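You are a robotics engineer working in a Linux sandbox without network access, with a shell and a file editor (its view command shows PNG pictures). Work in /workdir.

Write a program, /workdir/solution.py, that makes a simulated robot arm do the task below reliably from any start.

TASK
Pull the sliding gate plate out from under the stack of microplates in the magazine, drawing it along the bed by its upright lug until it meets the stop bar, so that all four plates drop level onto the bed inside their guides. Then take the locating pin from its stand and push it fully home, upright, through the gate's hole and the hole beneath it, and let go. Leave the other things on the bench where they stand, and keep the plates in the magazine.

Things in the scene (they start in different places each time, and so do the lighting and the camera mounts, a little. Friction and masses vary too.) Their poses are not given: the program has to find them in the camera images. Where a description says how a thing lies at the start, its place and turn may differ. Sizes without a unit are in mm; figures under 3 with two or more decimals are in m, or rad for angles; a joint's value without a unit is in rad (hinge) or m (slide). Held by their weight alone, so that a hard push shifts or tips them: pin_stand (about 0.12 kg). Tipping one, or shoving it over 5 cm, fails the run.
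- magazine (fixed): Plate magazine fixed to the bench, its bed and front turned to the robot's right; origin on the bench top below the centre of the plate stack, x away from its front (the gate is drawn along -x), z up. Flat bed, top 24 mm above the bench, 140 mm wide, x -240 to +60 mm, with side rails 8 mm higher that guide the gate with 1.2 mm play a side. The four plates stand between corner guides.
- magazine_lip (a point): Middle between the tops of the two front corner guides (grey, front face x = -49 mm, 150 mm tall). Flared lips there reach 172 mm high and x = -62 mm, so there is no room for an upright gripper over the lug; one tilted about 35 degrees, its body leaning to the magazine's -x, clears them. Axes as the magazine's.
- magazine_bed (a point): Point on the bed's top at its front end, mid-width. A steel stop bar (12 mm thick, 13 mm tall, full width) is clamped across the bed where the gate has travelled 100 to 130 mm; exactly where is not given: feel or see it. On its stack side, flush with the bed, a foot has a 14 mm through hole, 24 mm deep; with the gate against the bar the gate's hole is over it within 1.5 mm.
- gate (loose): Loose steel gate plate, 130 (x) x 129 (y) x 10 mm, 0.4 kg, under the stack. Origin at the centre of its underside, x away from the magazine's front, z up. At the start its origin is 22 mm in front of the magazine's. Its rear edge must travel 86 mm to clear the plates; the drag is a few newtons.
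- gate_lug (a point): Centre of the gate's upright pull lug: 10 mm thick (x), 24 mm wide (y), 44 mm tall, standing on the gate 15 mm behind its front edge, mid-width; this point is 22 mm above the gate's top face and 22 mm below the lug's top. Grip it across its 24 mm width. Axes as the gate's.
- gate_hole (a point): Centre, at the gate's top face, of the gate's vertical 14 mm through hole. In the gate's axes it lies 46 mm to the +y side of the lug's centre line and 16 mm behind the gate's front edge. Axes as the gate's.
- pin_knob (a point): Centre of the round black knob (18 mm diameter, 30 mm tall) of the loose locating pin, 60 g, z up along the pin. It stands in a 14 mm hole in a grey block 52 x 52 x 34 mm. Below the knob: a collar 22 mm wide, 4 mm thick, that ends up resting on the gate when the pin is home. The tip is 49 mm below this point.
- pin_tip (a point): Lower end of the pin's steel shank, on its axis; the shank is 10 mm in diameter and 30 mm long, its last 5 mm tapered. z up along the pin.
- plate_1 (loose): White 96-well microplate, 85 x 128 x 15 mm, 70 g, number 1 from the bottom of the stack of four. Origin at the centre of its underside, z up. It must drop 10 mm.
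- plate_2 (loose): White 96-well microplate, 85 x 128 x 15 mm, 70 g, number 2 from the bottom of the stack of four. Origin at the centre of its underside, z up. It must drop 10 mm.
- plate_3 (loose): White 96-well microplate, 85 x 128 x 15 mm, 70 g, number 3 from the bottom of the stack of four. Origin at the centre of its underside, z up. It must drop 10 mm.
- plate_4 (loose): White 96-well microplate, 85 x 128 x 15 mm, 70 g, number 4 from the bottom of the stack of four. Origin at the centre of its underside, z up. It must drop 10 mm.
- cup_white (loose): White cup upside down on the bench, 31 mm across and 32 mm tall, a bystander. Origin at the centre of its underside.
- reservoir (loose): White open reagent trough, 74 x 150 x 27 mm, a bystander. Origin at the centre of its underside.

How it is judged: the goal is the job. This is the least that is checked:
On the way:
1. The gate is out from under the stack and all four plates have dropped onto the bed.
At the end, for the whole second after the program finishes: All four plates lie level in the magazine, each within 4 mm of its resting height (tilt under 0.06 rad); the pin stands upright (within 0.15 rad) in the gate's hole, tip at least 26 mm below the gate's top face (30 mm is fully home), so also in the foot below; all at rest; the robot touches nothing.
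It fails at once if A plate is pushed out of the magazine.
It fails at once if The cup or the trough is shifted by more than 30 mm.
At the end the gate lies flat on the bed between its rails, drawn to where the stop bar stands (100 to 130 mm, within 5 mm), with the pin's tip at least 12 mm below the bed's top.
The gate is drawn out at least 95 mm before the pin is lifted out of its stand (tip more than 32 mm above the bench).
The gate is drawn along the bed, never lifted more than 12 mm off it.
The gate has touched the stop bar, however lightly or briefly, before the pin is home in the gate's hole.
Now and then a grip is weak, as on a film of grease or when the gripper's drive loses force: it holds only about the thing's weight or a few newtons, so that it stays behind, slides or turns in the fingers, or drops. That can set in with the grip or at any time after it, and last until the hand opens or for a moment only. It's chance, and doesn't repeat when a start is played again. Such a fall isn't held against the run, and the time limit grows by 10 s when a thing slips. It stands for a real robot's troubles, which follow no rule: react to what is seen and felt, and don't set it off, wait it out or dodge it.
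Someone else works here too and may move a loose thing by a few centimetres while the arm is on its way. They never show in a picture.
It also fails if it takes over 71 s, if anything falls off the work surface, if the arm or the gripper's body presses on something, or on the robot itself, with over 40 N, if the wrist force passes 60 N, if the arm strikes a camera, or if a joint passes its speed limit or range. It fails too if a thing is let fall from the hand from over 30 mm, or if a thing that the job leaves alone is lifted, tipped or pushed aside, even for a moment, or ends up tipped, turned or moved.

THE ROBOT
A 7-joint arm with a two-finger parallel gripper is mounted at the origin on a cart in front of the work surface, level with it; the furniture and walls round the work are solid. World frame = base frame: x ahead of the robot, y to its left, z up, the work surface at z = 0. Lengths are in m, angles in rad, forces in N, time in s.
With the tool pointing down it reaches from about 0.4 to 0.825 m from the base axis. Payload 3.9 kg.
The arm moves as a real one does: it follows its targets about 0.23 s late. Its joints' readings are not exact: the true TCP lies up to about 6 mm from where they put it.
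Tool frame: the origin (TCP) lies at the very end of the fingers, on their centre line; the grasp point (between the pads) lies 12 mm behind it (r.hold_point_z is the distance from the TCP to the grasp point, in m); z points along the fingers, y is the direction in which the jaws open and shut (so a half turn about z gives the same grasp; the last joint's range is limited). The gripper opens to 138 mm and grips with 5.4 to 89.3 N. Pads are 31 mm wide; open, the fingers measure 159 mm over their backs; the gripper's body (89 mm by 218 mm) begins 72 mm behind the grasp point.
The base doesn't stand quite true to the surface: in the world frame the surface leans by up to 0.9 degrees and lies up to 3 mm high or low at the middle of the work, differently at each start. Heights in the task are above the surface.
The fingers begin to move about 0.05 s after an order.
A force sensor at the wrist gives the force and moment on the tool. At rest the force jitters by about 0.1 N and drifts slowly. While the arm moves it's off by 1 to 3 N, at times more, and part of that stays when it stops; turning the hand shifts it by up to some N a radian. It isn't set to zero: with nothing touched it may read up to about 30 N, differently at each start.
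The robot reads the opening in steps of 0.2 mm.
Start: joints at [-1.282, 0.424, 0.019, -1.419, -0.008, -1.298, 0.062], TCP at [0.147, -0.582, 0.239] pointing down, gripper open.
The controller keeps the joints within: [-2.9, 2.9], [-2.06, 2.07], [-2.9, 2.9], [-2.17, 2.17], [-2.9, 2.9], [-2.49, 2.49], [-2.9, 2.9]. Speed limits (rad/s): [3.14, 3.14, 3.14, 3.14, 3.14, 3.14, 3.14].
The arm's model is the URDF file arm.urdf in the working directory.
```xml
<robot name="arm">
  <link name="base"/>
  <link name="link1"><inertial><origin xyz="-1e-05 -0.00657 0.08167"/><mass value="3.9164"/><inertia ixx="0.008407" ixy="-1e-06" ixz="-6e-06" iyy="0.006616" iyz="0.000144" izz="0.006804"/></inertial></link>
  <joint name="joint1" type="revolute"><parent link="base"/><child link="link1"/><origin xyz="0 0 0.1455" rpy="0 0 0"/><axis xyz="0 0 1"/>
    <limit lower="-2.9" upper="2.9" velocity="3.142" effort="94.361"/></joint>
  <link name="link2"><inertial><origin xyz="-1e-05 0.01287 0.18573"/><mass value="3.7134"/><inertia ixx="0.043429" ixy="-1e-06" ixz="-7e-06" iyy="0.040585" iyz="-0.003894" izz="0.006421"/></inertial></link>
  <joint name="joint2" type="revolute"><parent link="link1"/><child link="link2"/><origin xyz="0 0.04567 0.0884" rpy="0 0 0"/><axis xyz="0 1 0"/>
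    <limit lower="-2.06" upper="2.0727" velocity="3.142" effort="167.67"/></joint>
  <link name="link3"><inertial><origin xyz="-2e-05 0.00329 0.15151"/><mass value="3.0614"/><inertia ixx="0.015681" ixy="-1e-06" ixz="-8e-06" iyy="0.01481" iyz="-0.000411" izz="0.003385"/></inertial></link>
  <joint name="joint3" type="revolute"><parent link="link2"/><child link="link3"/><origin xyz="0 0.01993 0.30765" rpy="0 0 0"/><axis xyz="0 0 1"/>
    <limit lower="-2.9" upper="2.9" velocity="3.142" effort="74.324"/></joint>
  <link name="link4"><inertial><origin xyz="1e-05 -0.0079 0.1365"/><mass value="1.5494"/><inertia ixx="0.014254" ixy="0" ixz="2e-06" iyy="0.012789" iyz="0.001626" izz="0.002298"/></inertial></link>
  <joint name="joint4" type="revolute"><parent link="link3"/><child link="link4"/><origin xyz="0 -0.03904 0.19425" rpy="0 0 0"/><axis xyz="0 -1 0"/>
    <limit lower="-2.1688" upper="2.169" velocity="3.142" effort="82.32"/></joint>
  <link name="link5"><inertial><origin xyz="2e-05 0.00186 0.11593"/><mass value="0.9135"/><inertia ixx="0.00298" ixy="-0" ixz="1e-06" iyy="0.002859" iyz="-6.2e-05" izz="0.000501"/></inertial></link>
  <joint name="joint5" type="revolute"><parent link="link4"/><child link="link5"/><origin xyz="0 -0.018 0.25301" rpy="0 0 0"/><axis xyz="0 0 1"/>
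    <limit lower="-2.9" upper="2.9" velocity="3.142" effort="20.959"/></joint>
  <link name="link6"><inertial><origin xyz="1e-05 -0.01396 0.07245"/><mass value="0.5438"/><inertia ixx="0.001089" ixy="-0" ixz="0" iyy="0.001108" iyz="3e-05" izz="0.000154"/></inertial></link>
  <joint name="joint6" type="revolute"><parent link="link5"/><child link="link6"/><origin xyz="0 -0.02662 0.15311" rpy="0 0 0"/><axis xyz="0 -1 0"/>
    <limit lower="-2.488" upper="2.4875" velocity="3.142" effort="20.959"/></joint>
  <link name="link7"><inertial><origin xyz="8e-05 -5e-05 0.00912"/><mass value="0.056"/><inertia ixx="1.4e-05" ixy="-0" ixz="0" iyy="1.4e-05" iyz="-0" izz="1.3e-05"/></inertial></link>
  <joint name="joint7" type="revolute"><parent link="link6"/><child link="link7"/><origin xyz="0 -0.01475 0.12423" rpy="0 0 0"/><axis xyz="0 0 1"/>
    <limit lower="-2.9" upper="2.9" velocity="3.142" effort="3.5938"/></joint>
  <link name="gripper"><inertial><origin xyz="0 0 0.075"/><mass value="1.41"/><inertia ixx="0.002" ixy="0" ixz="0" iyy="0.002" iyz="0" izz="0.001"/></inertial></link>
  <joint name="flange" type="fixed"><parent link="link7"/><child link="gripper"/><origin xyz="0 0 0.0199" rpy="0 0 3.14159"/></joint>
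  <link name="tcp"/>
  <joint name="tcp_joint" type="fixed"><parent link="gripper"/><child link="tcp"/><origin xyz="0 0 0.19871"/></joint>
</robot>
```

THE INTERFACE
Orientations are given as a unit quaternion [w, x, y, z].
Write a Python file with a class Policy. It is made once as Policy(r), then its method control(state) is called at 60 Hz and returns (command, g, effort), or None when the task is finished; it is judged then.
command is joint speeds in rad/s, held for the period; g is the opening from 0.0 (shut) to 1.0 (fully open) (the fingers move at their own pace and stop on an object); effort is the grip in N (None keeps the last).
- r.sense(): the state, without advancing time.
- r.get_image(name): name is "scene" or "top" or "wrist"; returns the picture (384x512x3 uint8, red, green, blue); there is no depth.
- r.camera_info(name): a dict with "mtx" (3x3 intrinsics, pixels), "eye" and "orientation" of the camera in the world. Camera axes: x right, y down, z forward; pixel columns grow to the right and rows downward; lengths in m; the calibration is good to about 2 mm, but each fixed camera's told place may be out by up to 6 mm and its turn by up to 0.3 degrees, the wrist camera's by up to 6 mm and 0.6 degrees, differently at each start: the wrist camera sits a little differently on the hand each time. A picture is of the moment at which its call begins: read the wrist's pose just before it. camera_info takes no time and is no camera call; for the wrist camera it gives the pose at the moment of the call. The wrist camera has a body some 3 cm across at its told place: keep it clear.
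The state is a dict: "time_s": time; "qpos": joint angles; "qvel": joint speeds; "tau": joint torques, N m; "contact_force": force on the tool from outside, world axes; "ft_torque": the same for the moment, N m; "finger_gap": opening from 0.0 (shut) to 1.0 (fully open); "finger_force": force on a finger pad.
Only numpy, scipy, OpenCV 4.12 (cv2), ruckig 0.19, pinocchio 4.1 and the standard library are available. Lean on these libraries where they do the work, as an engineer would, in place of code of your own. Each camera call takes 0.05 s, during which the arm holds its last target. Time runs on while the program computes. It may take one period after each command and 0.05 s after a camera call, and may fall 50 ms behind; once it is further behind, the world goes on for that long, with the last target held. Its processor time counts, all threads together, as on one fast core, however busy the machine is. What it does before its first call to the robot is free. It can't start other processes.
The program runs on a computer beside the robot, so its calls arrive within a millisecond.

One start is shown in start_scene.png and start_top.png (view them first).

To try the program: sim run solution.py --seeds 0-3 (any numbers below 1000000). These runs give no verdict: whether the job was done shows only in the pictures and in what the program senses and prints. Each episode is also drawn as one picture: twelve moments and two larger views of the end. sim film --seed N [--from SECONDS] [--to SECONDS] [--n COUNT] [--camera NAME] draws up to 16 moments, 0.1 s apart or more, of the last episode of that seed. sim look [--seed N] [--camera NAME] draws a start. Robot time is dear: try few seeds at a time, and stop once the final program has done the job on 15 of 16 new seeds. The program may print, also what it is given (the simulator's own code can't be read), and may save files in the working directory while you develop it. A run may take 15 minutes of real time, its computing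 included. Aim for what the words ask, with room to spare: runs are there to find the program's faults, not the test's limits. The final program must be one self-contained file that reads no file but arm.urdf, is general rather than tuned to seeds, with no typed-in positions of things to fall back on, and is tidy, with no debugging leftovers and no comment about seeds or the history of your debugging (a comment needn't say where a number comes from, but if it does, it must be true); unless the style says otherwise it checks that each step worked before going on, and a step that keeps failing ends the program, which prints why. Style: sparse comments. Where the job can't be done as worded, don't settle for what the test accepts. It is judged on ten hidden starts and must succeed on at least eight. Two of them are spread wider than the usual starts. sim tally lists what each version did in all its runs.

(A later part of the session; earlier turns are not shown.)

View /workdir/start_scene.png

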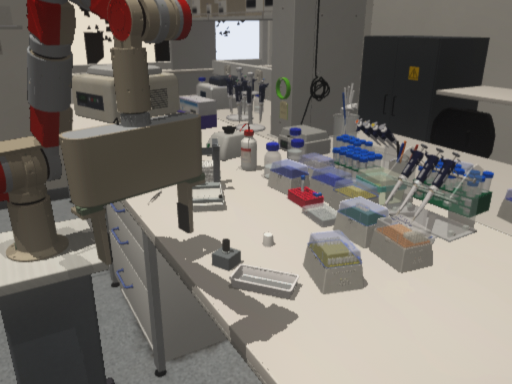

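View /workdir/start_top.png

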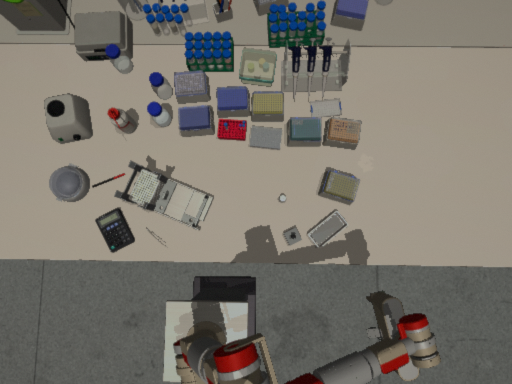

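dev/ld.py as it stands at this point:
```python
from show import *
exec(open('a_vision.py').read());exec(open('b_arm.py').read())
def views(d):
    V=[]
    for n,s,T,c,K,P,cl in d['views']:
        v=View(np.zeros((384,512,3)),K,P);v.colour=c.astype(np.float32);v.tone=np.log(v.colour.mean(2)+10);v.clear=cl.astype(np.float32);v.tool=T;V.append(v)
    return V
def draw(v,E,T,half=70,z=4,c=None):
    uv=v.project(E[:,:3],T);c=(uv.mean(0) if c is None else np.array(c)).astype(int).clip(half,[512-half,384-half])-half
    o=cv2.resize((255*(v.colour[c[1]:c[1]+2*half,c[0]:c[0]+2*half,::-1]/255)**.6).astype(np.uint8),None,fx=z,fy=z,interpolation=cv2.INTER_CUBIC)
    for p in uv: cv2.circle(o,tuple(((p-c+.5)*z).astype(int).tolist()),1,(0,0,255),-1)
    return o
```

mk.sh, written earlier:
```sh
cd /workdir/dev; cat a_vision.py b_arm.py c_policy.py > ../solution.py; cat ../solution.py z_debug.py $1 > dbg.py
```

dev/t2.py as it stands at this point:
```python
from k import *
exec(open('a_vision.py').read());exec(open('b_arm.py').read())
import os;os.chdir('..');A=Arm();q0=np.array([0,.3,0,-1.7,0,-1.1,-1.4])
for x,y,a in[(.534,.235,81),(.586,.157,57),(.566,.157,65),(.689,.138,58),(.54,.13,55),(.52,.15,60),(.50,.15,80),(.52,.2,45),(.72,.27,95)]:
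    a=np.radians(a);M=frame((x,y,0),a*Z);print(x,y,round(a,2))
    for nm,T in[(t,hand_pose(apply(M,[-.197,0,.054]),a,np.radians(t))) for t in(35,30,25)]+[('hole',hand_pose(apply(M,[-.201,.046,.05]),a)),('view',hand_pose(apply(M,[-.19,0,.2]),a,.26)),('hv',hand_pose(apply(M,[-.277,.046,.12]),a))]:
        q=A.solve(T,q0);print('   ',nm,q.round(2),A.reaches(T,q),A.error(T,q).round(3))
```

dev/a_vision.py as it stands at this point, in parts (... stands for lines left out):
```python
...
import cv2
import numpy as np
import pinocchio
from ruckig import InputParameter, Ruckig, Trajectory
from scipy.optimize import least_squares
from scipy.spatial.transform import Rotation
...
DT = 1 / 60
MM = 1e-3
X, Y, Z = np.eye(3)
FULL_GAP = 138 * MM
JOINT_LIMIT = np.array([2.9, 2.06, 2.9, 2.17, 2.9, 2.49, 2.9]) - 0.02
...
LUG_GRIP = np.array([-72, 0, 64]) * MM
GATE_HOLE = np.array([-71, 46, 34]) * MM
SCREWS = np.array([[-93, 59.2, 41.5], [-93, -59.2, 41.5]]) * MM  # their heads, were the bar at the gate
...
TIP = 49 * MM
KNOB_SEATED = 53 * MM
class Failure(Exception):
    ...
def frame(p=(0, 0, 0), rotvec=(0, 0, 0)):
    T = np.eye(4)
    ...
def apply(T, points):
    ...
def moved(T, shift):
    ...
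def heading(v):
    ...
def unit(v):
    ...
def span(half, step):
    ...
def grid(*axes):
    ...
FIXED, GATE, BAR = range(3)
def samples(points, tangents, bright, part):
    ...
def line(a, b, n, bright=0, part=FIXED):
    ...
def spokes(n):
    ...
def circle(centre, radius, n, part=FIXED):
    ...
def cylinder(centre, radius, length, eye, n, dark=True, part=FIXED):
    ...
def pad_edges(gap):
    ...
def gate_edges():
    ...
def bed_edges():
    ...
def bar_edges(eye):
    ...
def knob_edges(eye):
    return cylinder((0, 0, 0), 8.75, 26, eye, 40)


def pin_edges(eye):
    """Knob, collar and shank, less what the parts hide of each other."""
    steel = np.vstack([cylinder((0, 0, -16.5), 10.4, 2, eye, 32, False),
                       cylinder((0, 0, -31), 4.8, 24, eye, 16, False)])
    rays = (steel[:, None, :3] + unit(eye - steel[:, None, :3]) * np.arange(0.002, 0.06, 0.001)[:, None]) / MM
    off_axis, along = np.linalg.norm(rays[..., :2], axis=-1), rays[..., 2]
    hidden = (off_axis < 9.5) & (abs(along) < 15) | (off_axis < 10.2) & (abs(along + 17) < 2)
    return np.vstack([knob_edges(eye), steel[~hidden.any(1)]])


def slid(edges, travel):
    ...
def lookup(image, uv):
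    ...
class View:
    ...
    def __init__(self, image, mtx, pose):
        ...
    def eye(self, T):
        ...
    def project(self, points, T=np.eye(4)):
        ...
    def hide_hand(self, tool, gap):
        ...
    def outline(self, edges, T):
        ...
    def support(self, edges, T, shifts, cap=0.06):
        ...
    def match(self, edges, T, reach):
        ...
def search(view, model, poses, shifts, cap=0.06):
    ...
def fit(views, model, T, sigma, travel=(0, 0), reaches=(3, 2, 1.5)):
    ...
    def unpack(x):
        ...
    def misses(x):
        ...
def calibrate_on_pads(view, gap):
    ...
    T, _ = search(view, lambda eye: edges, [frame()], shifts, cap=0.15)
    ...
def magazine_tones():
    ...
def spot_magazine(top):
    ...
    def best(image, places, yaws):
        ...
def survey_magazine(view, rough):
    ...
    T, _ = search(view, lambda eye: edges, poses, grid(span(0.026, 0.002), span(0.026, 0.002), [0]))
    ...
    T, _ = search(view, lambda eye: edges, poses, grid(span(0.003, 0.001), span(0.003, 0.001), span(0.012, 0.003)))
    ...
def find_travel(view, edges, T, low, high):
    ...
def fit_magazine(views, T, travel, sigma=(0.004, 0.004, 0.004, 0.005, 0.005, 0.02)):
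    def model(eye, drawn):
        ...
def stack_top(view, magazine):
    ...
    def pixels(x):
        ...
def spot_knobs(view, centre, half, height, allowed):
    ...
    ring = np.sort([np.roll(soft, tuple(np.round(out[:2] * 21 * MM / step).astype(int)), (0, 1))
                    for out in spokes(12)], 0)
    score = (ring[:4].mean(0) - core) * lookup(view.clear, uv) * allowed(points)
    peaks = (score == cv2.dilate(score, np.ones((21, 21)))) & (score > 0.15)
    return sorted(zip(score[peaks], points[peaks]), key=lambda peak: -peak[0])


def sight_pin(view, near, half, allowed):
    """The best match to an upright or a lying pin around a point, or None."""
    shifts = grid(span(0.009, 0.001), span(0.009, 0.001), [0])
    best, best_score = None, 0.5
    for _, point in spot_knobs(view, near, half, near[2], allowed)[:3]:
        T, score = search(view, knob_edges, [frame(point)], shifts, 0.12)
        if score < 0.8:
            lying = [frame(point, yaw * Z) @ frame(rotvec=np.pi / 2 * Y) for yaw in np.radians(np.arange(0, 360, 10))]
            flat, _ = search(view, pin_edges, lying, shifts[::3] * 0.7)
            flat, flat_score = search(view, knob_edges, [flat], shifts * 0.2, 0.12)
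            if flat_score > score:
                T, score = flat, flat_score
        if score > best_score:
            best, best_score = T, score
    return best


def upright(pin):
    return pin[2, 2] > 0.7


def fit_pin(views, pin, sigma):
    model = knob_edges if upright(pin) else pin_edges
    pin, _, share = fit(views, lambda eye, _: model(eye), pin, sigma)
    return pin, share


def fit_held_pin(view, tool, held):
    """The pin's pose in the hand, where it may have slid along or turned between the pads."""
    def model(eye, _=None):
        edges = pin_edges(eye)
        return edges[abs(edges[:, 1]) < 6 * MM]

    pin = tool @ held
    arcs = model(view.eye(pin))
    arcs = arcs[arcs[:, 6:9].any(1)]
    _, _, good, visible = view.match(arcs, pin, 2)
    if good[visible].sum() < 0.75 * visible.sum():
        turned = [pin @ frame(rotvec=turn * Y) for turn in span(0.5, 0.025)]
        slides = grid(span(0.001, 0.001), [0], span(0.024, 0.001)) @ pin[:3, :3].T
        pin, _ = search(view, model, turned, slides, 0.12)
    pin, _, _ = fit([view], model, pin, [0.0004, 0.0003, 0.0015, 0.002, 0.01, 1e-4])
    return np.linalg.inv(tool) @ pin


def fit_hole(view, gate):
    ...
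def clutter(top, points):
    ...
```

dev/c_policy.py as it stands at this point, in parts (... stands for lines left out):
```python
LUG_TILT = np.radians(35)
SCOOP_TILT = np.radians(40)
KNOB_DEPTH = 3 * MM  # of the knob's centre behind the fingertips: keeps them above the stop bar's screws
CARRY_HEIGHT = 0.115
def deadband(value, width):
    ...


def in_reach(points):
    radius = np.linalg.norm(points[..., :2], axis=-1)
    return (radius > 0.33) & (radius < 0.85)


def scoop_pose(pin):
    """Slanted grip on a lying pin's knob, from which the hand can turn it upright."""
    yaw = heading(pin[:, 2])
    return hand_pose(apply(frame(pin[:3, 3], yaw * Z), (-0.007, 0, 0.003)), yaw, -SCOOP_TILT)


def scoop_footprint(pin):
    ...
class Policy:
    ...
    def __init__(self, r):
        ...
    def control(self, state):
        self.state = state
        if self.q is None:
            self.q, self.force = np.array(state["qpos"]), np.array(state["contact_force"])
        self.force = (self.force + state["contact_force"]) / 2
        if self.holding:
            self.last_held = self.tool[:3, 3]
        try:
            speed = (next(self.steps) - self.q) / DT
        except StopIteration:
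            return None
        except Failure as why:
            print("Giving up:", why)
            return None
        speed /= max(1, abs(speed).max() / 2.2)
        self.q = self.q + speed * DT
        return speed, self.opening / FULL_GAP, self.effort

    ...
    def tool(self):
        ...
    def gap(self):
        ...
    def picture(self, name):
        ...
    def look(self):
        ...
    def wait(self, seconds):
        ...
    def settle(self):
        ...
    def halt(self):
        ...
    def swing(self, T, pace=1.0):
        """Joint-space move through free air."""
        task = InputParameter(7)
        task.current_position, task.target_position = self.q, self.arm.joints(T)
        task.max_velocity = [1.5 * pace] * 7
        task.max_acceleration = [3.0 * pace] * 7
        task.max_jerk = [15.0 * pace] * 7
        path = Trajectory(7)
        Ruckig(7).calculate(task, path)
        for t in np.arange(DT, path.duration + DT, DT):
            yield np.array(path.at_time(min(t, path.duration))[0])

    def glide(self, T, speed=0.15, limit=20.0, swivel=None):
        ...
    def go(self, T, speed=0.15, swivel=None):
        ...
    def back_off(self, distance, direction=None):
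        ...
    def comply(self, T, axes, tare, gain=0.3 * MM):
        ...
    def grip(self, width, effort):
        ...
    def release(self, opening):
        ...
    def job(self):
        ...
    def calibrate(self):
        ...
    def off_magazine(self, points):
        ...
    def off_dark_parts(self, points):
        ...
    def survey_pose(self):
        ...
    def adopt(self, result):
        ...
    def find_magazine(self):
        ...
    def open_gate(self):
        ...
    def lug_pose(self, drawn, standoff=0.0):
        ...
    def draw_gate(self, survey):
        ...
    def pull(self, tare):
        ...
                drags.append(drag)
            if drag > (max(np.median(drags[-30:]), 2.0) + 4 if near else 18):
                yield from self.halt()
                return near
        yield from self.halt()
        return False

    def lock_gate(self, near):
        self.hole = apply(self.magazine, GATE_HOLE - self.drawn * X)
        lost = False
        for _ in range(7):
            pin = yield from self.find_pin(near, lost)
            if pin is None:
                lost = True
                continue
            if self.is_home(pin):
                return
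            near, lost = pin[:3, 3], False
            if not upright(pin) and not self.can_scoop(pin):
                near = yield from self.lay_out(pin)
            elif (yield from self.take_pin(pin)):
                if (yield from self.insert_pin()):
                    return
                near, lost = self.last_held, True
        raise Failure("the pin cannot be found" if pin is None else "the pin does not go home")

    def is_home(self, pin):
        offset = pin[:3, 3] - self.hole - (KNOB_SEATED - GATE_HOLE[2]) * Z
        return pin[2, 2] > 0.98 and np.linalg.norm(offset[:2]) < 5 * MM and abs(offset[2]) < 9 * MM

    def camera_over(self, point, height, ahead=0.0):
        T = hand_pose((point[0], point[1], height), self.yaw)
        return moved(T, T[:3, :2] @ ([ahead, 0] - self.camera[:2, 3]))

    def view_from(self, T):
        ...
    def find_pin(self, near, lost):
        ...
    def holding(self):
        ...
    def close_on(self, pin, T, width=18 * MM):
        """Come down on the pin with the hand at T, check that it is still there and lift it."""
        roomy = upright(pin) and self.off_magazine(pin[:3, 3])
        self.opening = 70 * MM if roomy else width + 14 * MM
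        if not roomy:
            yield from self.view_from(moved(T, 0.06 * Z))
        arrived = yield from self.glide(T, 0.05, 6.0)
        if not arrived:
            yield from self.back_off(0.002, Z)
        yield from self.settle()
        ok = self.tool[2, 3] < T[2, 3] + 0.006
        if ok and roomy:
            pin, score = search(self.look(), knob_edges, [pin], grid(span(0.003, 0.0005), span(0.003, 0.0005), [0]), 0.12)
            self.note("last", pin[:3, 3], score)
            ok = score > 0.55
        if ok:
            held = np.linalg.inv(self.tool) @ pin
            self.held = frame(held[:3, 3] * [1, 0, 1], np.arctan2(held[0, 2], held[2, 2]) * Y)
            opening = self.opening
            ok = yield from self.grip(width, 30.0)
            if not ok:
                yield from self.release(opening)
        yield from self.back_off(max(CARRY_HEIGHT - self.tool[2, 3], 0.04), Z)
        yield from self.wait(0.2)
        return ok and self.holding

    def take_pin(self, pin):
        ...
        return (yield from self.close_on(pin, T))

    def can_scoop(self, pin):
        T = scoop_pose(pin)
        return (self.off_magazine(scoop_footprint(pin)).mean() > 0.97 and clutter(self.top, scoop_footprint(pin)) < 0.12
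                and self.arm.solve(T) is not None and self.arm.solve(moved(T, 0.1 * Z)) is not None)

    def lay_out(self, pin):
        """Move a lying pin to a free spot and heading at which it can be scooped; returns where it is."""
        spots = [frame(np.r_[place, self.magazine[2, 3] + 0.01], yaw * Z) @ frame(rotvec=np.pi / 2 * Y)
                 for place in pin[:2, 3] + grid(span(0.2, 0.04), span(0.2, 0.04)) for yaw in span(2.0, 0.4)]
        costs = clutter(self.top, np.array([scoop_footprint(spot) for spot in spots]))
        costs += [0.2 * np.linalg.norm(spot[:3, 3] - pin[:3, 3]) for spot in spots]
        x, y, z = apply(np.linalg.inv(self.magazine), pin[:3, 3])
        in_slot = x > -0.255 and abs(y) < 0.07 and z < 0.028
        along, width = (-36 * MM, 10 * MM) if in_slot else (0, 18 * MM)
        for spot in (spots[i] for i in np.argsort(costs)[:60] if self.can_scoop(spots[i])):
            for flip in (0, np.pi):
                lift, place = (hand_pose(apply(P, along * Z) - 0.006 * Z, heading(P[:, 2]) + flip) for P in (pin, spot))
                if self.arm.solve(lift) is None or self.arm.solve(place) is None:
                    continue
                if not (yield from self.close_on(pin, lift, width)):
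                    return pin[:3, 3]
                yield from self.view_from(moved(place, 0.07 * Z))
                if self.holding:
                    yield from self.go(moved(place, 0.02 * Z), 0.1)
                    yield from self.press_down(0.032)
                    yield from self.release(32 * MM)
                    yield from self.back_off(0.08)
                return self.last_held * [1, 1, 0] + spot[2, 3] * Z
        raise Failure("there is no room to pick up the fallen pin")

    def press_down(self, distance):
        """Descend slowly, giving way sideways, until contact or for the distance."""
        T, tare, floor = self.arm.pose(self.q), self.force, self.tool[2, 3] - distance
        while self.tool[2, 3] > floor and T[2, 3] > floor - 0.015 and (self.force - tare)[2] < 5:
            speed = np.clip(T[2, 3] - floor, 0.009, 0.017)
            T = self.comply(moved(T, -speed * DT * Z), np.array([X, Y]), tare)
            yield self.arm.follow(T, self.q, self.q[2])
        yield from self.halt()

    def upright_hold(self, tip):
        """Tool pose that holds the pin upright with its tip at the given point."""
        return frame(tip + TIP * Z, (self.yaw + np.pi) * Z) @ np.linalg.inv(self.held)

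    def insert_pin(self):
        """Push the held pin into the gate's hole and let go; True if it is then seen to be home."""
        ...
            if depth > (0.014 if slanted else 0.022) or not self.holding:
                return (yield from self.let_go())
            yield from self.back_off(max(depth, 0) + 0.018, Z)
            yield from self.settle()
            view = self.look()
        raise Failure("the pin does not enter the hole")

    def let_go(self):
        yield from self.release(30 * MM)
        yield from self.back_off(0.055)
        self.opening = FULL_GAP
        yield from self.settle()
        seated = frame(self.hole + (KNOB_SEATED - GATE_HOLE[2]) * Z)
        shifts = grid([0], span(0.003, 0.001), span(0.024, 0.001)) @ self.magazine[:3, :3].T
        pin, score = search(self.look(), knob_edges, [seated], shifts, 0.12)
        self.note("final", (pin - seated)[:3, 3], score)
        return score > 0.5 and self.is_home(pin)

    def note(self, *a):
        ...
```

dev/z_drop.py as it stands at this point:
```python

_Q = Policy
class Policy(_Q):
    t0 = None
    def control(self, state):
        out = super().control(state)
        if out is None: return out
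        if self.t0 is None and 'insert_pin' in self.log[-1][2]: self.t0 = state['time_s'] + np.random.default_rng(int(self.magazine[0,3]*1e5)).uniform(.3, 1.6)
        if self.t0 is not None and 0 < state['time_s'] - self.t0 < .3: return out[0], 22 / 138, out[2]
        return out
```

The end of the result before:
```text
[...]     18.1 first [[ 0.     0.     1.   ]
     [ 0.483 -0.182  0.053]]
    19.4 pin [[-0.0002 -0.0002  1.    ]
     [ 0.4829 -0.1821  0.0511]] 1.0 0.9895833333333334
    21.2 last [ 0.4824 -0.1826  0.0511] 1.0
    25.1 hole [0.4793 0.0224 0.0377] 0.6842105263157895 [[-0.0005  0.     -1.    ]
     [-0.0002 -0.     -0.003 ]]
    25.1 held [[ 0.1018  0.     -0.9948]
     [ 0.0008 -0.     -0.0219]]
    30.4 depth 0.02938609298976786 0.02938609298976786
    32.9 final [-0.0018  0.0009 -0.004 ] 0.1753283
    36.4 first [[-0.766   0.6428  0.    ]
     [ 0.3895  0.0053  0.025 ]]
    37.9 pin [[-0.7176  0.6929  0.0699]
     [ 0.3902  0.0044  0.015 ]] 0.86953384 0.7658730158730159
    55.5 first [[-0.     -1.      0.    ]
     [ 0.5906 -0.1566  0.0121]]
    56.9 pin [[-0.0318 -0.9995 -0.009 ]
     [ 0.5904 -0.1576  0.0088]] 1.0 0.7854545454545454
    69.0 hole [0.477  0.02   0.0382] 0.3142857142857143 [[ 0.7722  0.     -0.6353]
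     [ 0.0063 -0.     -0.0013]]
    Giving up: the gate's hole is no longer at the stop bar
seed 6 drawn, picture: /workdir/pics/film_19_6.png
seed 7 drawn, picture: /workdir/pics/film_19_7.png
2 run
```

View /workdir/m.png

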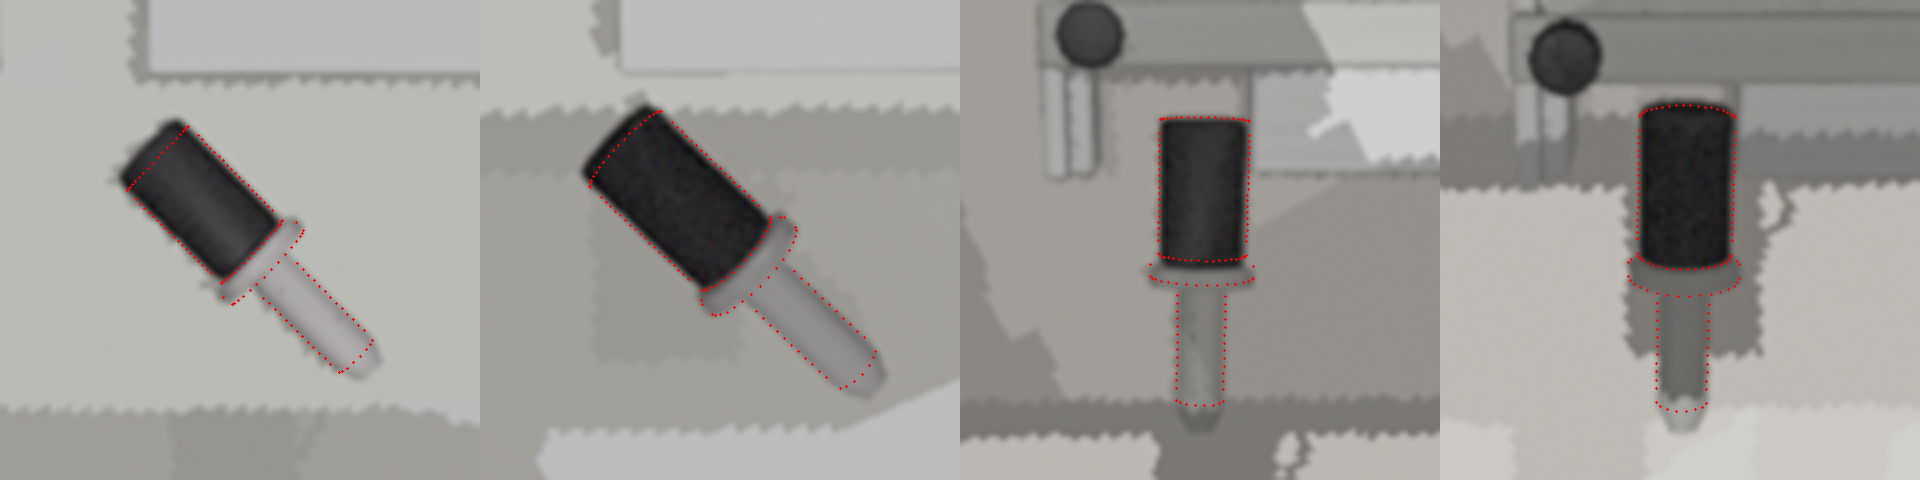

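```bash
cd /workdir/dev; cat >> show.py <<'E'
def timeline(d,t0=0):
    last=None
    for s,q,ph in d['log']:
        ph=ph.replace('/wait','')
        if ph!=last and s['time_s']>t0: print('%.1f'%s['time_s'],ph,fk(s['qpos'])[:3,3].round(3),s['qpos'].round(1),'%.1f'%(s['finger_gap']*138))
        last=ph
E
python3 -c "
from ld import *
d=load(-1);timeline(d,32);n=len(d['views']);sheet(d,range(n-8,n))"
```

View /workdir/m.png

```bash
cd /workdir; sim film --seed 7 --from 38 --to 70 --n 16
```

```text
32.4 lock_gate/insert_pin/let_go/settle [0.478 0.02  0.078] [ 0.   0.3  0.  -2.   0.1 -0.8 -1.1] 29.9
32.9 lock_gate/find_pin/view_from/swing [0.477 0.019 0.09 ] [ 0.   0.3  0.  -2.   0.1 -0.8 -1.1] 135.4
34.0 lock_gate/find_pin/view_from/settle [ 0.45  -0.033  0.275] [-0.   0.1  0.  -1.7  0.  -1.3 -1.1] 138.1
34.5 lock_gate/find_pin/view_from/swing [ 0.445 -0.044  0.299] [-0.   0.1  0.  -1.7  0.  -1.3 -1.1] 138.1
35.8 lock_gate/find_pin/view_from/settle [ 0.383 -0.041  0.172] [ 0.2  0.1 -0.3 -2.   0.  -1.  -1.1] 138.1
36.4 lock_gate/find_pin/view_from/swing [ 0.367 -0.04   0.151] [ 0.3  0.1 -0.3 -2.1  0.  -0.9 -1.1] 138.1
37.4 lock_gate/find_pin/view_from/settle [0.386 0.    0.098] [ 0.5  0.3 -0.5 -2.1  0.2 -0.8 -1.2] 138.1
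37.9 lock_gate/lay_out/close_on/view_from/swing [0.388 0.005 0.09 ] [ 0.5  0.3 -0.5 -2.1  0.2 -0.8 -1.2] 138.1
39.9 lock_gate/lay_out/close_on/view_from/settle [0.39  0.005 0.071] [ 0.6  0.4 -0.6 -2.1  0.3 -0.8  0.5] 32.0
40.4 lock_gate/lay_out/close_on/glide [0.391 0.005 0.069] [ 0.6  0.4 -0.6 -2.1  0.3 -0.8  0.5] 32.0
41.9 lock_gate/lay_out/close_on/settle [0.393 0.005 0.014] [ 0.7  0.6 -0.8 -2.1  0.7 -0.7  0.2] 32.0
42.5 lock_gate/lay_out/close_on/grip [0.391 0.005 0.009] [ 0.7  0.6 -0.8 -2.1  0.7 -0.7  0.2] 32.0
42.9 lock_gate/lay_out/close_on/back_off/glide [0.391 0.004 0.009] [ 0.7  0.6 -0.8 -2.1  0.7 -0.7  0.2] 17.3
44.9 lock_gate/lay_out/close_on [0.39  0.005 0.104] [ 0.7  0.4 -0.8 -2.   0.4 -0.9  0.5] 17.3
45.1 lock_gate/lay_out/view_from/swing [0.39  0.004 0.112] [ 0.7  0.4 -0.8 -2.   0.4 -0.9  0.5] 17.3
48.0 lock_gate/lay_out/view_from/settle [ 0.584 -0.15   0.079] [-0.2  0.6 -0.  -1.6  0.  -1.  -1.7] 17.3
48.8 lock_gate/lay_out/go/glide [ 0.591 -0.153  0.076] [-0.2  0.6  0.  -1.6  0.  -1.  -1.7] 17.3
49.6 lock_gate/lay_out/press_down [ 0.59  -0.156  0.038] [-0.2  0.6  0.  -1.6  0.  -0.9 -1.7] 17.3
51.7 lock_gate/lay_out/press_down/halt [ 0.59  -0.157  0.006] [-0.2  0.7 -0.  -1.6  0.  -0.8 -1.7] 17.3
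51.9 lock_gate/lay_out/release [ 0.59  -0.157  0.006] [-0.2  0.7 -0.  -1.6  0.  -0.8 -1.7] 17.3
52.3 lock_gate/lay_out/back_off/glide [ 0.59  -0.158  0.005] [-0.2  0.7 -0.  -1.6  0.  -0.8 -1.7] 32.0
54.0 lock_gate/find_pin/view_from/swing [ 0.59  -0.158  0.075] [-0.2  0.6 -0.  -1.6  0.  -1.  -1.7] 32.0
55.0 lock_gate/find_pin/view_from/settle [ 0.569 -0.195  0.138] [-0.3  0.5 -0.  -1.6  0.  -1.1 -1.4] 138.1
55.5 lock_gate/find_pin/view_from/swing [ 0.565 -0.203  0.15 ] [-0.3  0.5 -0.  -1.5  0.  -1.1 -1.4] 138.1
56.3 lock_gate/find_pin/view_from/settle [ 0.588 -0.167  0.109] [-0.2  0.5  0.  -1.6  0.  -1.  -1.3] 138.1
56.9 lock_gate/take_pin/close_on/view_from/swing [ 0.591 -0.155  0.09 ] [-0.2  0.6  0.  -1.6  0.  -1.  -1.3] 138.1
59.0 lock_gate/take_pin/close_on/view_from/settle [ 0.583 -0.15   0.066] [-0.5  0.8 -0.  -1.4  0.6 -1.4  0.8] 32.0
60.0 lock_gate/take_pin/close_on/glide [ 0.591 -0.15   0.072] [-0.5  0.8 -0.  -1.3  0.6 -1.4  0.8] 32.0
61.5 lock_gate/take_pin/close_on/settle [ 0.59  -0.152  0.017] [-0.5  0.9 -0.  -1.4  0.6 -1.3  0.8] 32.0
62.0 lock_gate/take_pin/close_on/grip [ 0.59  -0.152  0.012] [-0.5  0.9 -0.  -1.4  0.6 -1.3  0.8] 32.0
62.5 lock_gate/take_pin/close_on/back_off/glide [ 0.59  -0.152  0.012] [-0.5  0.9 -0.  -1.4  0.6 -1.3  0.8] 16.9
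64.4 lock_gate/take_pin/close_on [ 0.59  -0.152  0.104] [-0.5  0.8  0.  -1.3  0.6 -1.4  0.9] 16.9
64.6 lock_gate/insert_pin/view_from/swing [ 0.59  -0.152  0.112] [-0.5  0.8  0.  -1.3  0.6 -1.5  0.9] 16.9
68.5 lock_gate/insert_pin/view_from/settle [ 0.447 -0.051  0.124] [-0.7  0.4 -0.  -2.1  1.  -1.1 -2.4] 16.9
69.0  [ 0.441 -0.048  0.122] [-0.7  0.4 -0.  -2.1  1.  -1.1 -2.5] 16.9
```

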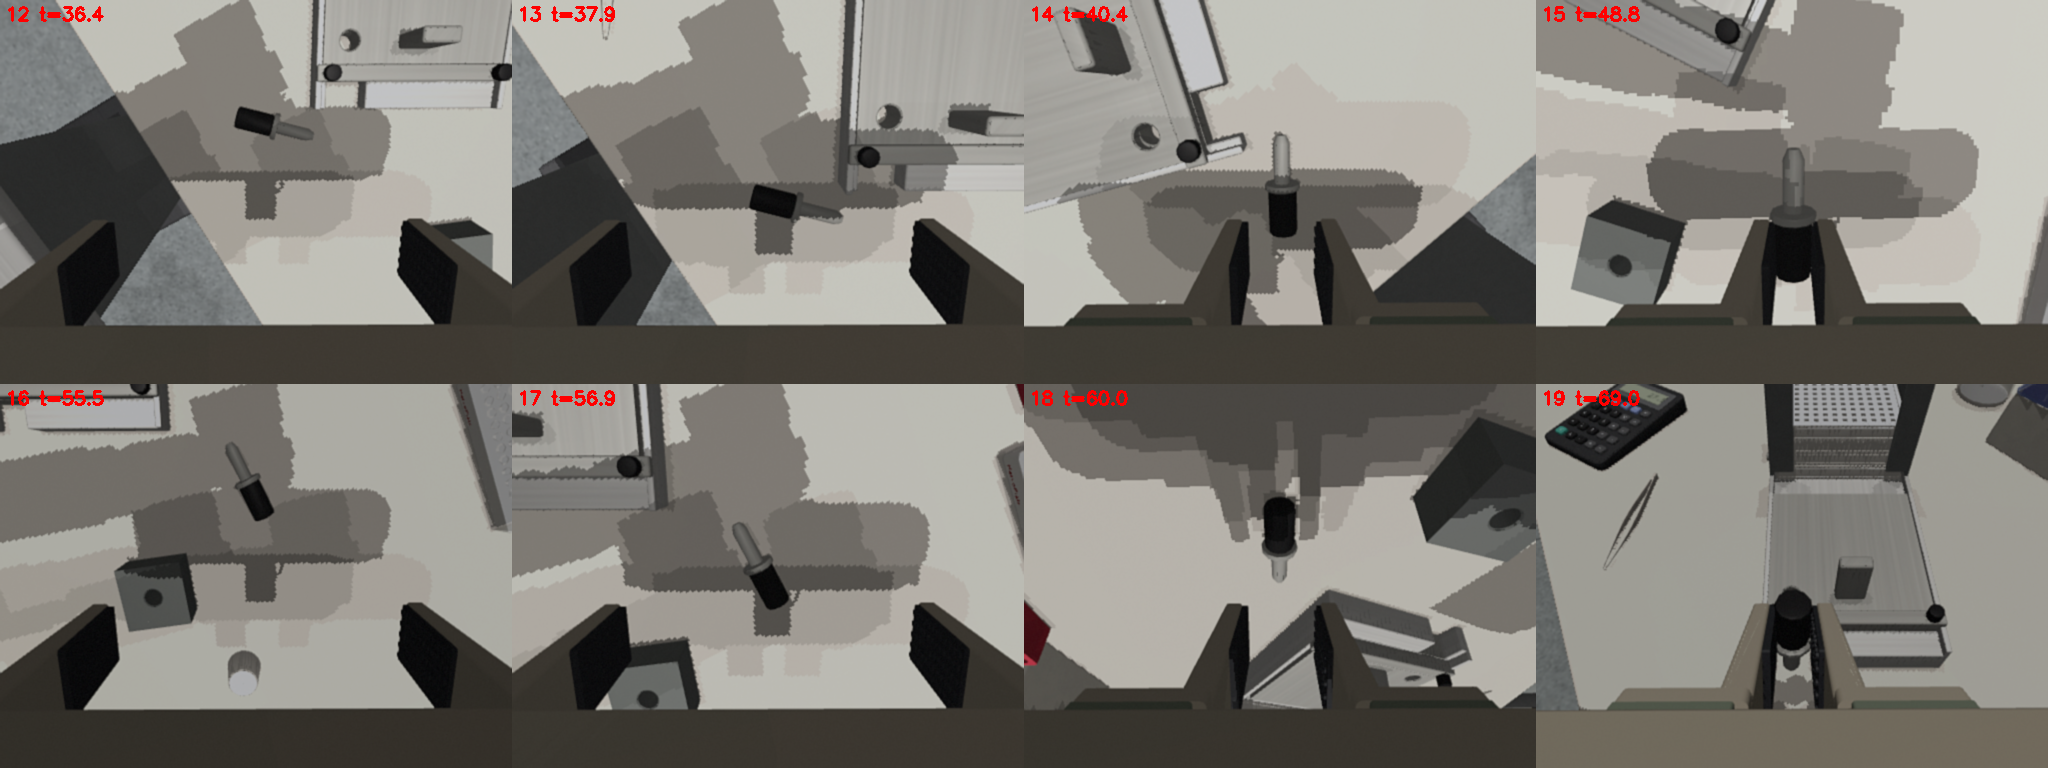

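```text
picture: /workdir/pics/part_0_7.png
```

```bash
cd /workdir/dev; python3 - <<'E'
s=open('a_vision.py').read()
s=s.replace('''    return cylinder((0, 0, 0), 8.75, 26, eye, 40)
''','''    """The knob's rounded rims make it look shorter the more end-on it is seen."""
    return cylinder((0, 0, 0), 8.75, 29.5 - 3.8 * abs(unit(eye)[2]), eye, 40)
''')
s=s.replace('''    steel = np.vstack([cylinder((0, 0, -16.5), 10.4, 2, eye, 32, False),''','''    steel = np.vstack([cylinder((0, 0, -16.5), 10.4, 4 - 2.2 * abs(unit(eye)[2]), eye, 32, False),''')
s=s.replace('''    pin = tool @ held
    arcs = model(view.eye(pin))
    arcs = arcs[arcs[:, 6:9].any(1)]
''','''    pin = tool @ held
    arcs = model(view.eye(pin))
    arcs = arcs[arcs[:, 6:9].any(1)]
    if is_slanted(held):
        pin, _ = search(view, lambda _: arcs, [pin], span(0.004, 0.00025)[:, None] * pin[:3, 0], 0.5)
''')
s=s.replace('''def fit_pin(''','''def is_slanted(held):
    return held[2, 2] > -0.9


def fit_pin(''')
open('a_vision.py','w').write(s)

s=open('c_policy.py').read()
s=s.replace("abs(speed).max() / 2.2","abs(speed).max() / 2.5")
s=s.replace('''[1.5 * pace] * 7''','''[1.5 * pace] * 4 + [2.2] * 3''').replace('''[3.0 * pace] * 7''','''[3.0 * pace] * 4 + [5.0] * 3''').replace('''[15.0 * pace] * 7''','''[15.0 * pace] * 4 + [25.0] * 3''')
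s=s.replace("radius > 0.33","radius > 0.32")
s=s.replace('''def scoop_pose(pin):''','''def lying_pose(point, yaw):
    return frame(point, yaw * Z) @ frame(rotvec=np.pi / 2 * Y)


def scoop_pose(pin):''')
a=s.index('    def lock_gate');b=s.index('    def is_home')
s=s[:a]+'''    def lock_gate(self, near):
        self.hole, self.hole_seen = apply(self.magazine, GATE_HOLE - self.drawn * X), False
        lost = False
        for _ in range(7):
            pin = yield from self.find_pin(near, lost)
            lost = pin is None
            if lost:
                continue
            if self.is_home(pin):
                return
            near = pin[:3, 3]
            if not upright(pin) and not self.hole_seen:
                yield from self.find_hole()
            if not upright(pin) and not self.can_scoop(pin):
                near = yield from self.lay_out(pin)
            elif (yield from self.take_pin(pin)):
                if (yield from self.insert_pin()):
                    return
                near, lost = self.last_held, True
        raise Failure("the pin cannot be found" if lost else "the pin does not go home")

'''+s[b:]
s=s.replace('''        if not roomy:
            yield from self.view_from(moved(T, 0.06 * Z))
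''','''        if not roomy:
            yield from self.swing(moved(T, max(CARRY_HEIGHT - T[2, 3], 0.04) * Z))
            yield from self.go(moved(T, 0.035 * Z))
''')
a=s.index('    def lay_out');b=s.index('    def press_down')
s=s[:a]+'''    def lay_out(self, pin):
        """Move a lying pin to a free spot and heading at which it can be scooped; returns where it is."""
        pin = lying_pose(pin[:3, 3], heading(pin[:, 2]))
        x, y, z = apply(np.linalg.inv(self.magazine), pin[:3, 3])
        knob_in_slot = x > -0.255 and abs(y) < 0.07 and z < 0.028
        along, width = (-36 * MM, 10 * MM) if knob_in_slot else (0, 18 * MM)
        point, outward = apply(pin, along * Z) - 0.005 * Z, unit(np.cross(Z, pin[:3, 3]))
        lifts = [frame(point, lean * outward) @ hand_pose((0, 0, 0), heading(pin[:, 2]) + flip)
                 for lean in (0, 0.12, 0.25) for flip in (0, np.pi)]
        lifts = [T for T in lifts if self.arm.solve(T) is not None]
        spots = [lying_pose(np.r_[place, self.magazine[2, 3] + 0.01], yaw)
                 for place in pin[:2, 3] + grid(span(0.28, 0.04), span(0.28, 0.04)) for yaw in span(2.0, 0.4)]
        spots = [spot for spot in spots if 0.42 < np.linalg.norm(spot[:2, 3]) < 0.7]
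        costs = clutter(self.top, np.array([scoop_footprint(spot) for spot in spots]))
        costs += [0.2 * np.linalg.norm(spot[:3, 3] - pin[:3, 3]) for spot in spots]
        for spot in (spots[i] for i in np.argsort(costs)[:100] if self.can_scoop(spots[i])):
            for lift in lifts:
                place = spot @ np.linalg.inv(pin) @ lift
                if self.arm.solve(place) is None:
                    continue
                if not (yield from self.close_on(pin, lift, width)):
                    return pin[:3, 3]
                yield from self.swing(moved(place, 0.09 * Z), 0.7)
                yield from self.go(moved(place, 0.012 * Z))
                yield from self.settle()
                yield from self.press_down(0.022)
                yield from self.release(width + 14 * MM)
                yield from self.back_off(0.07, Z)
                return self.last_held * [1, 1, 0] + spot[2, 3] * Z
        raise Failure("there is no room to pick up the fallen pin")

'''+s[b:]
s=s.replace('''        """Descend slowly, giving way sideways, until contact or for the distance."""''','''        """Lower what is held, giving way sideways, until contact or for the distance."""''')
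s=s.replace('''        while self.tool[2, 3] > floor and T[2, 3] > floor - 0.015 and (self.force - tare)[2] < 5:''','''        while self.holding and self.tool[2, 3] > floor and T[2, 3] > floor - 0.015 and (self.force - tare)[2] < 5:''')
a=s.index('    def upright_hold');b=s.index('    def let_go')
s=s[:a]+'''    def find_hole(self):
        view = yield from self.view_from(self.camera_over(self.hole, CARRY_HEIGHT))
        self.hole, share = fit_hole(view, self.magazine @ frame(-self.drawn * X))
        self.note("hole", self.hole, share)
        if share < 0.35:
            raise Failure("the gate's hole is no longer at the stop bar")
        self.hole_seen = True
        return view

    def upright_hold(self, tip):
        """Tool pose that holds the pin upright with its tip at the given point."""
        poses = [frame(tip + TIP * Z, (self.yaw + np.pi + turn) * Z) @ np.linalg.inv(self.held)
                 for turn in (0, 0.18, 0.35)]
        return next((T for T in poses if self.arm.solve(moved(T, -0.04 * Z)) is not None), poses[0])

    def hover(self, tip):
        """Bring the pin's tip to the point, allowing for any slip seen on arrival."""
        for _ in range(3):
            if not self.holding:
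                break
            yield from self.go(self.upright_hold(tip), 0.1)
            yield from self.settle()
            aimed, self.held = self.held, fit_held_pin(self.look(), self.tool, self.held)
            self.note("held", self.held[:3, 2:].T.ravel())
            if np.linalg.norm(apply(self.tool @ (self.held - aimed), -TIP * Z)[:2]) < 1 * MM:
                break

    def insert_pin(self):
        """Push the held pin into the gate's hole and let go; True if it is then seen to be home."""
        if is_slanted(self.held):
            view = yield from self.view_from(self.upright_hold(self.hole + 0.05 * Z))
        else:
            view = yield from self.find_hole()
        if self.holding:
            self.held = fit_held_pin(view, self.tool, self.held)
            self.note("held", self.held[:3, 2:].T.ravel())
        for offset in np.array([(0, 0, 0), (1, 0, 0), (-1, 0, 0), (0, 1, 0), (0, -1, 0)]) * 3 * MM:
            yield from self.hover(self.hole + self.magazine[:3, :3] @ offset + 0.018 * Z)
            if not self.holding:
                return False
            # A slanted hand would land on the stop bar, so it lets the pin slide the last of the way.
            push, enough = (0.019, 0.014) if is_slanted(self.held) else (0.036, 0.022)
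            yield from self.press_down(0.018 + push)
            pin = self.tool @ fit_held_pin(self.look(), self.tool, self.held)
            depth = self.hole[2] - apply(pin, -TIP * Z)[2]
            self.note("depth", depth, self.hole[2] - apply(self.tool @ self.held, -TIP * Z)[2])
            if depth > enough or not self.holding:
                return (yield from self.let_go())
            yield from self.back_off(max(depth, 0) + 0.018, Z)
        raise Failure("the pin does not enter the hole")

'''+s[b:]
s=s.replace("yield from self.back_off(0.055)","yield from self.back_off(0.055, Z)")
open('c_policy.py','w').write(s)
E
sed -i 's/^def sight_pin/def lying_pose(point, yaw):\n    return frame(point, yaw * Z) @ frame(rotvec=np.pi \/ 2 * Y)\n\n\ndef sight_pin/; s/\[frame(point, yaw \* Z) @ frame(rotvec=np.pi \/ 2 \* Y) for yaw/[lying_pose(point, yaw) for yaw/' a_vision.py
python3 - <<'E'
s=open('c_policy.py').read()
s=s.replace('''def lying_pose(point, yaw):
    return frame(point, yaw * Z) @ frame(rotvec=np.pi / 2 * Y)


''','')
s=s.replace("if np.linalg.norm(apply(self.tool @ (self.held - aimed), -TIP * Z)[:2]) < 1 * MM:","shift = apply(self.tool @ self.held, -TIP * Z) - apply(self.tool @ aimed, -TIP * Z)\n            if np.linalg.norm(shift[:2]) < 1 * MM:")
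open('c_policy.py','w').write(s)
E
sed -i 's/uniform(.3, 1.6)/uniform(.2, 1.2)/' z_drop.py; sh mk.sh z_drop.py; cd ..; sim run dev/dbg.py --seeds 7-9
```

```text
seed 7: ran (64.24 s, 1.49 s of it while the program computed)
  peaks (forces smoothed over 0.04 s; joint_speed as a share of its limit): {'wrist_N': 8.61, 'joint_speed': 0.7}
  printed:
    3.1 mag [0.6104 0.1633 0.0044] [0.0027 0.0057 1.0672] [-0.0022  0.1163] 0.71
    4.9 mag [0.6098 0.1633 0.0016] [-0.0003  0.0129  1.0702] [-0.0018  0.1166] 0.62
    16.4 mag [0.6098 0.1626 0.0021] [0.0001 0.0127 1.0694] [0.1165 0.1157] 0.77
    16.4 drop [ 0.089  -0.0177] 0.009694325205412732 -0.0012360380675676165
    17.9 first [[ 0.     0.     1.   ]
     [ 0.483 -0.182  0.053]]
    19.6 pin [[-0.     -0.0002  1.    ]
     [ 0.483  -0.1821  0.0514]] 1.0 0.96875
    21.3 last [ 0.4825 -0.1826  0.0514] 1.0
    25.3 hole [0.4793 0.0219 0.0382] 0.5921052631578947
    28.7 first [[-0.6428  0.766   0.    ]
     [ 0.3762 -0.0782  0.025 ]]
    30.5 pin [[-0.5944  0.801  -0.071 ]
     [ 0.3759 -0.0797  0.0127]] 0.99446034 0.850909090909091
    45.1 first [[-0.     -1.      0.    ]
     [ 0.5761 -0.1602  0.0121]]
    46.7 pin [[-0.0164 -0.9999  0.0048]
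     [ 0.5758 -0.1607  0.0073]] 0.88454044 0.7789473684210526
    55.9 held [ 0.7682 -0.     -0.6402  0.0091 -0.0001  0.0002]
    57.1 held [ 0.7729 -0.     -0.6345  0.0093 -0.0002 -0.0005]
    60.4 depth 0.018947655343075805 0.01910723298951915
    62.8 final [-0.0001 -0.0001 -0.009 ] 0.8917824
    Done: the gate is drawn, the plates are down and the pin is home.
seed 8: stopped at 71.00 s: out of time (71.0 s, 2.42 s of it while the program computed)
  peaks (forces smoothed over 0.04 s; joint_speed as a share of its limit): {'wrist_N': 20.5, 'joint_speed': 0.61}
  printed:
    2.9 mag [ 0.6415  0.1392 -0.0016] [0.0012 0.0023 1.3449] [-0.0018  0.1008] 0.76
    4.8 mag [ 0.6411  0.1403 -0.0085] [0.0032 0.0102 1.3455] [-0.0007  0.1023] 0.74
    15.9 mag [ 0.6422  0.1399 -0.0076] [0.0028 0.01   1.345 ] [0.1027 0.103 ] 0.74
    15.9 drop [ 0.0878 -0.0044] 0.010095658421565165 0.0041964714398175975
    18.0 first [[ 0.     0.     1.   ]
     [ 0.483 -0.313  0.053]]
    19.6 pin [[ 0.0008  0.0005  1.    ]
     [ 0.4831 -0.3133  0.0497]] 1.0 0.9782608695652174
    21.4 last [ 0.4821 -0.3133  0.0497] 1.0
    25.6 hole [ 0.5565 -0.0179  0.0283] 0.8026315789473685
    29.6 first [[ 0.5     0.866   0.    ]
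     [ 0.5237 -0.2136  0.025 ]]
    31.0 pin [[ 0.502   0.8645 -0.0248]
     [ 0.5229 -0.2149  0.0075]] 1.0 0.8888888888888888
    38.6 first [[ 0.5     0.866   0.    ]
     [ 0.5226 -0.2155  0.0075]]
    40.2 pin [[ 0.5036  0.8626 -0.0476]
     [ 0.5229 -0.2149  0.0074]] 1.0 0.8759124087591241
    46.9 first [[ 0.5     0.866   0.    ]
     [ 0.5226 -0.2155  0.0074]]
    48.2 pin [[ 0.5037  0.8624 -0.0493]
     [ 0.5229 -0.2149  0.0075]] 1.0 0.8722627737226277
    55.5 first [[ 0.5     0.866   0.    ]
     [ 0.5226 -0.2153  0.0075]]
    57.4 pin [[ 0.502   0.8631 -0.056 ]
     [ 0.5229 -0.2151  0.0069]] 1.0 0.8795620437956204
    64.1 first [[ 0.5     0.866   0.    ]
     [ 0.5226 -0.2151  0.0069]]
    65.8 pin [[ 0.5025  0.8629 -0.0529]
     [ 0.5229 -0.2151  0.0068]] 1.0 0.864963503649635
seed 9: ran (63.42 s, 1.52 s of it while the program computed)
  peaks (forces smoothed over 0.04 s; joint_speed as a share of its limit): {'wrist_N': 11.38, 'joint_speed': 0.7}
  printed:
    3.0 mag [ 0.5752  0.2232 -0.003 ] [0.0019 0.0022 1.3394] [-0.0019  0.1056] 0.73
    4.9 mag [ 0.5746  0.2237 -0.0051] [0.0038 0.006  1.3419] [-0.0016  0.1063] 0.6
    16.2 mag [ 0.5746  0.2235 -0.0039] [0.0046 0.0067 1.3425] [0.1062 0.1062] 0.79
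    16.2 drop [ 0.0884 -0.0074] 0.009970728589373576 0.002074634934864754
    18.8 first [[ 0.     0.     1.   ]
     [ 0.389 -0.378  0.053]]
    20.2 pin [[ 0.0012 -0.0002  1.    ]
     [ 0.389  -0.3775  0.053 ]] 1.0 1.0
    21.9 last [ 0.3885 -0.378   0.053 ] 1.0
    26.3 hole [0.4878 0.0612 0.0315] 0.6052631578947368
    29.6 first [[0.1736 0.9848 0.    ]
     [0.4709 0.0134 0.025 ]]
    30.9 pin [[ 0.2273  0.9737 -0.015 ]
     [ 0.471   0.012   0.0106]] 0.997482 0.8185185185185185
    44.6 first [[ 0.6428 -0.766   0.    ]
     [ 0.4311 -0.0643  0.0061]]
    46.0 pin [[ 0.7168 -0.6909  0.0939]
     [ 0.431  -0.0644  0.006 ]] 0.8963519 0.6933333333333334
    54.8 held [ 0.789   0.0001 -0.6144  0.0068 -0.0001 -0.0025]
    56.2 held [ 0.7924  0.0002 -0.61    0.0069 -0.0001 -0.003 ]
    59.5 depth 0.019093985233919065 0.019563494513677816
    61.9 final [ 0.0009 -0.0003 -0.006 ] 0.6753472
    Done: the gate is drawn, the plates are down and the pin is home.
seed 7 drawn, picture: /workdir/pics/film_22_7.png
seed 8 drawn, picture: /workdir/pics/film_22_8.png
seed 9 drawn, picture: /workdir/pics/film_22_9.png
3 run
```

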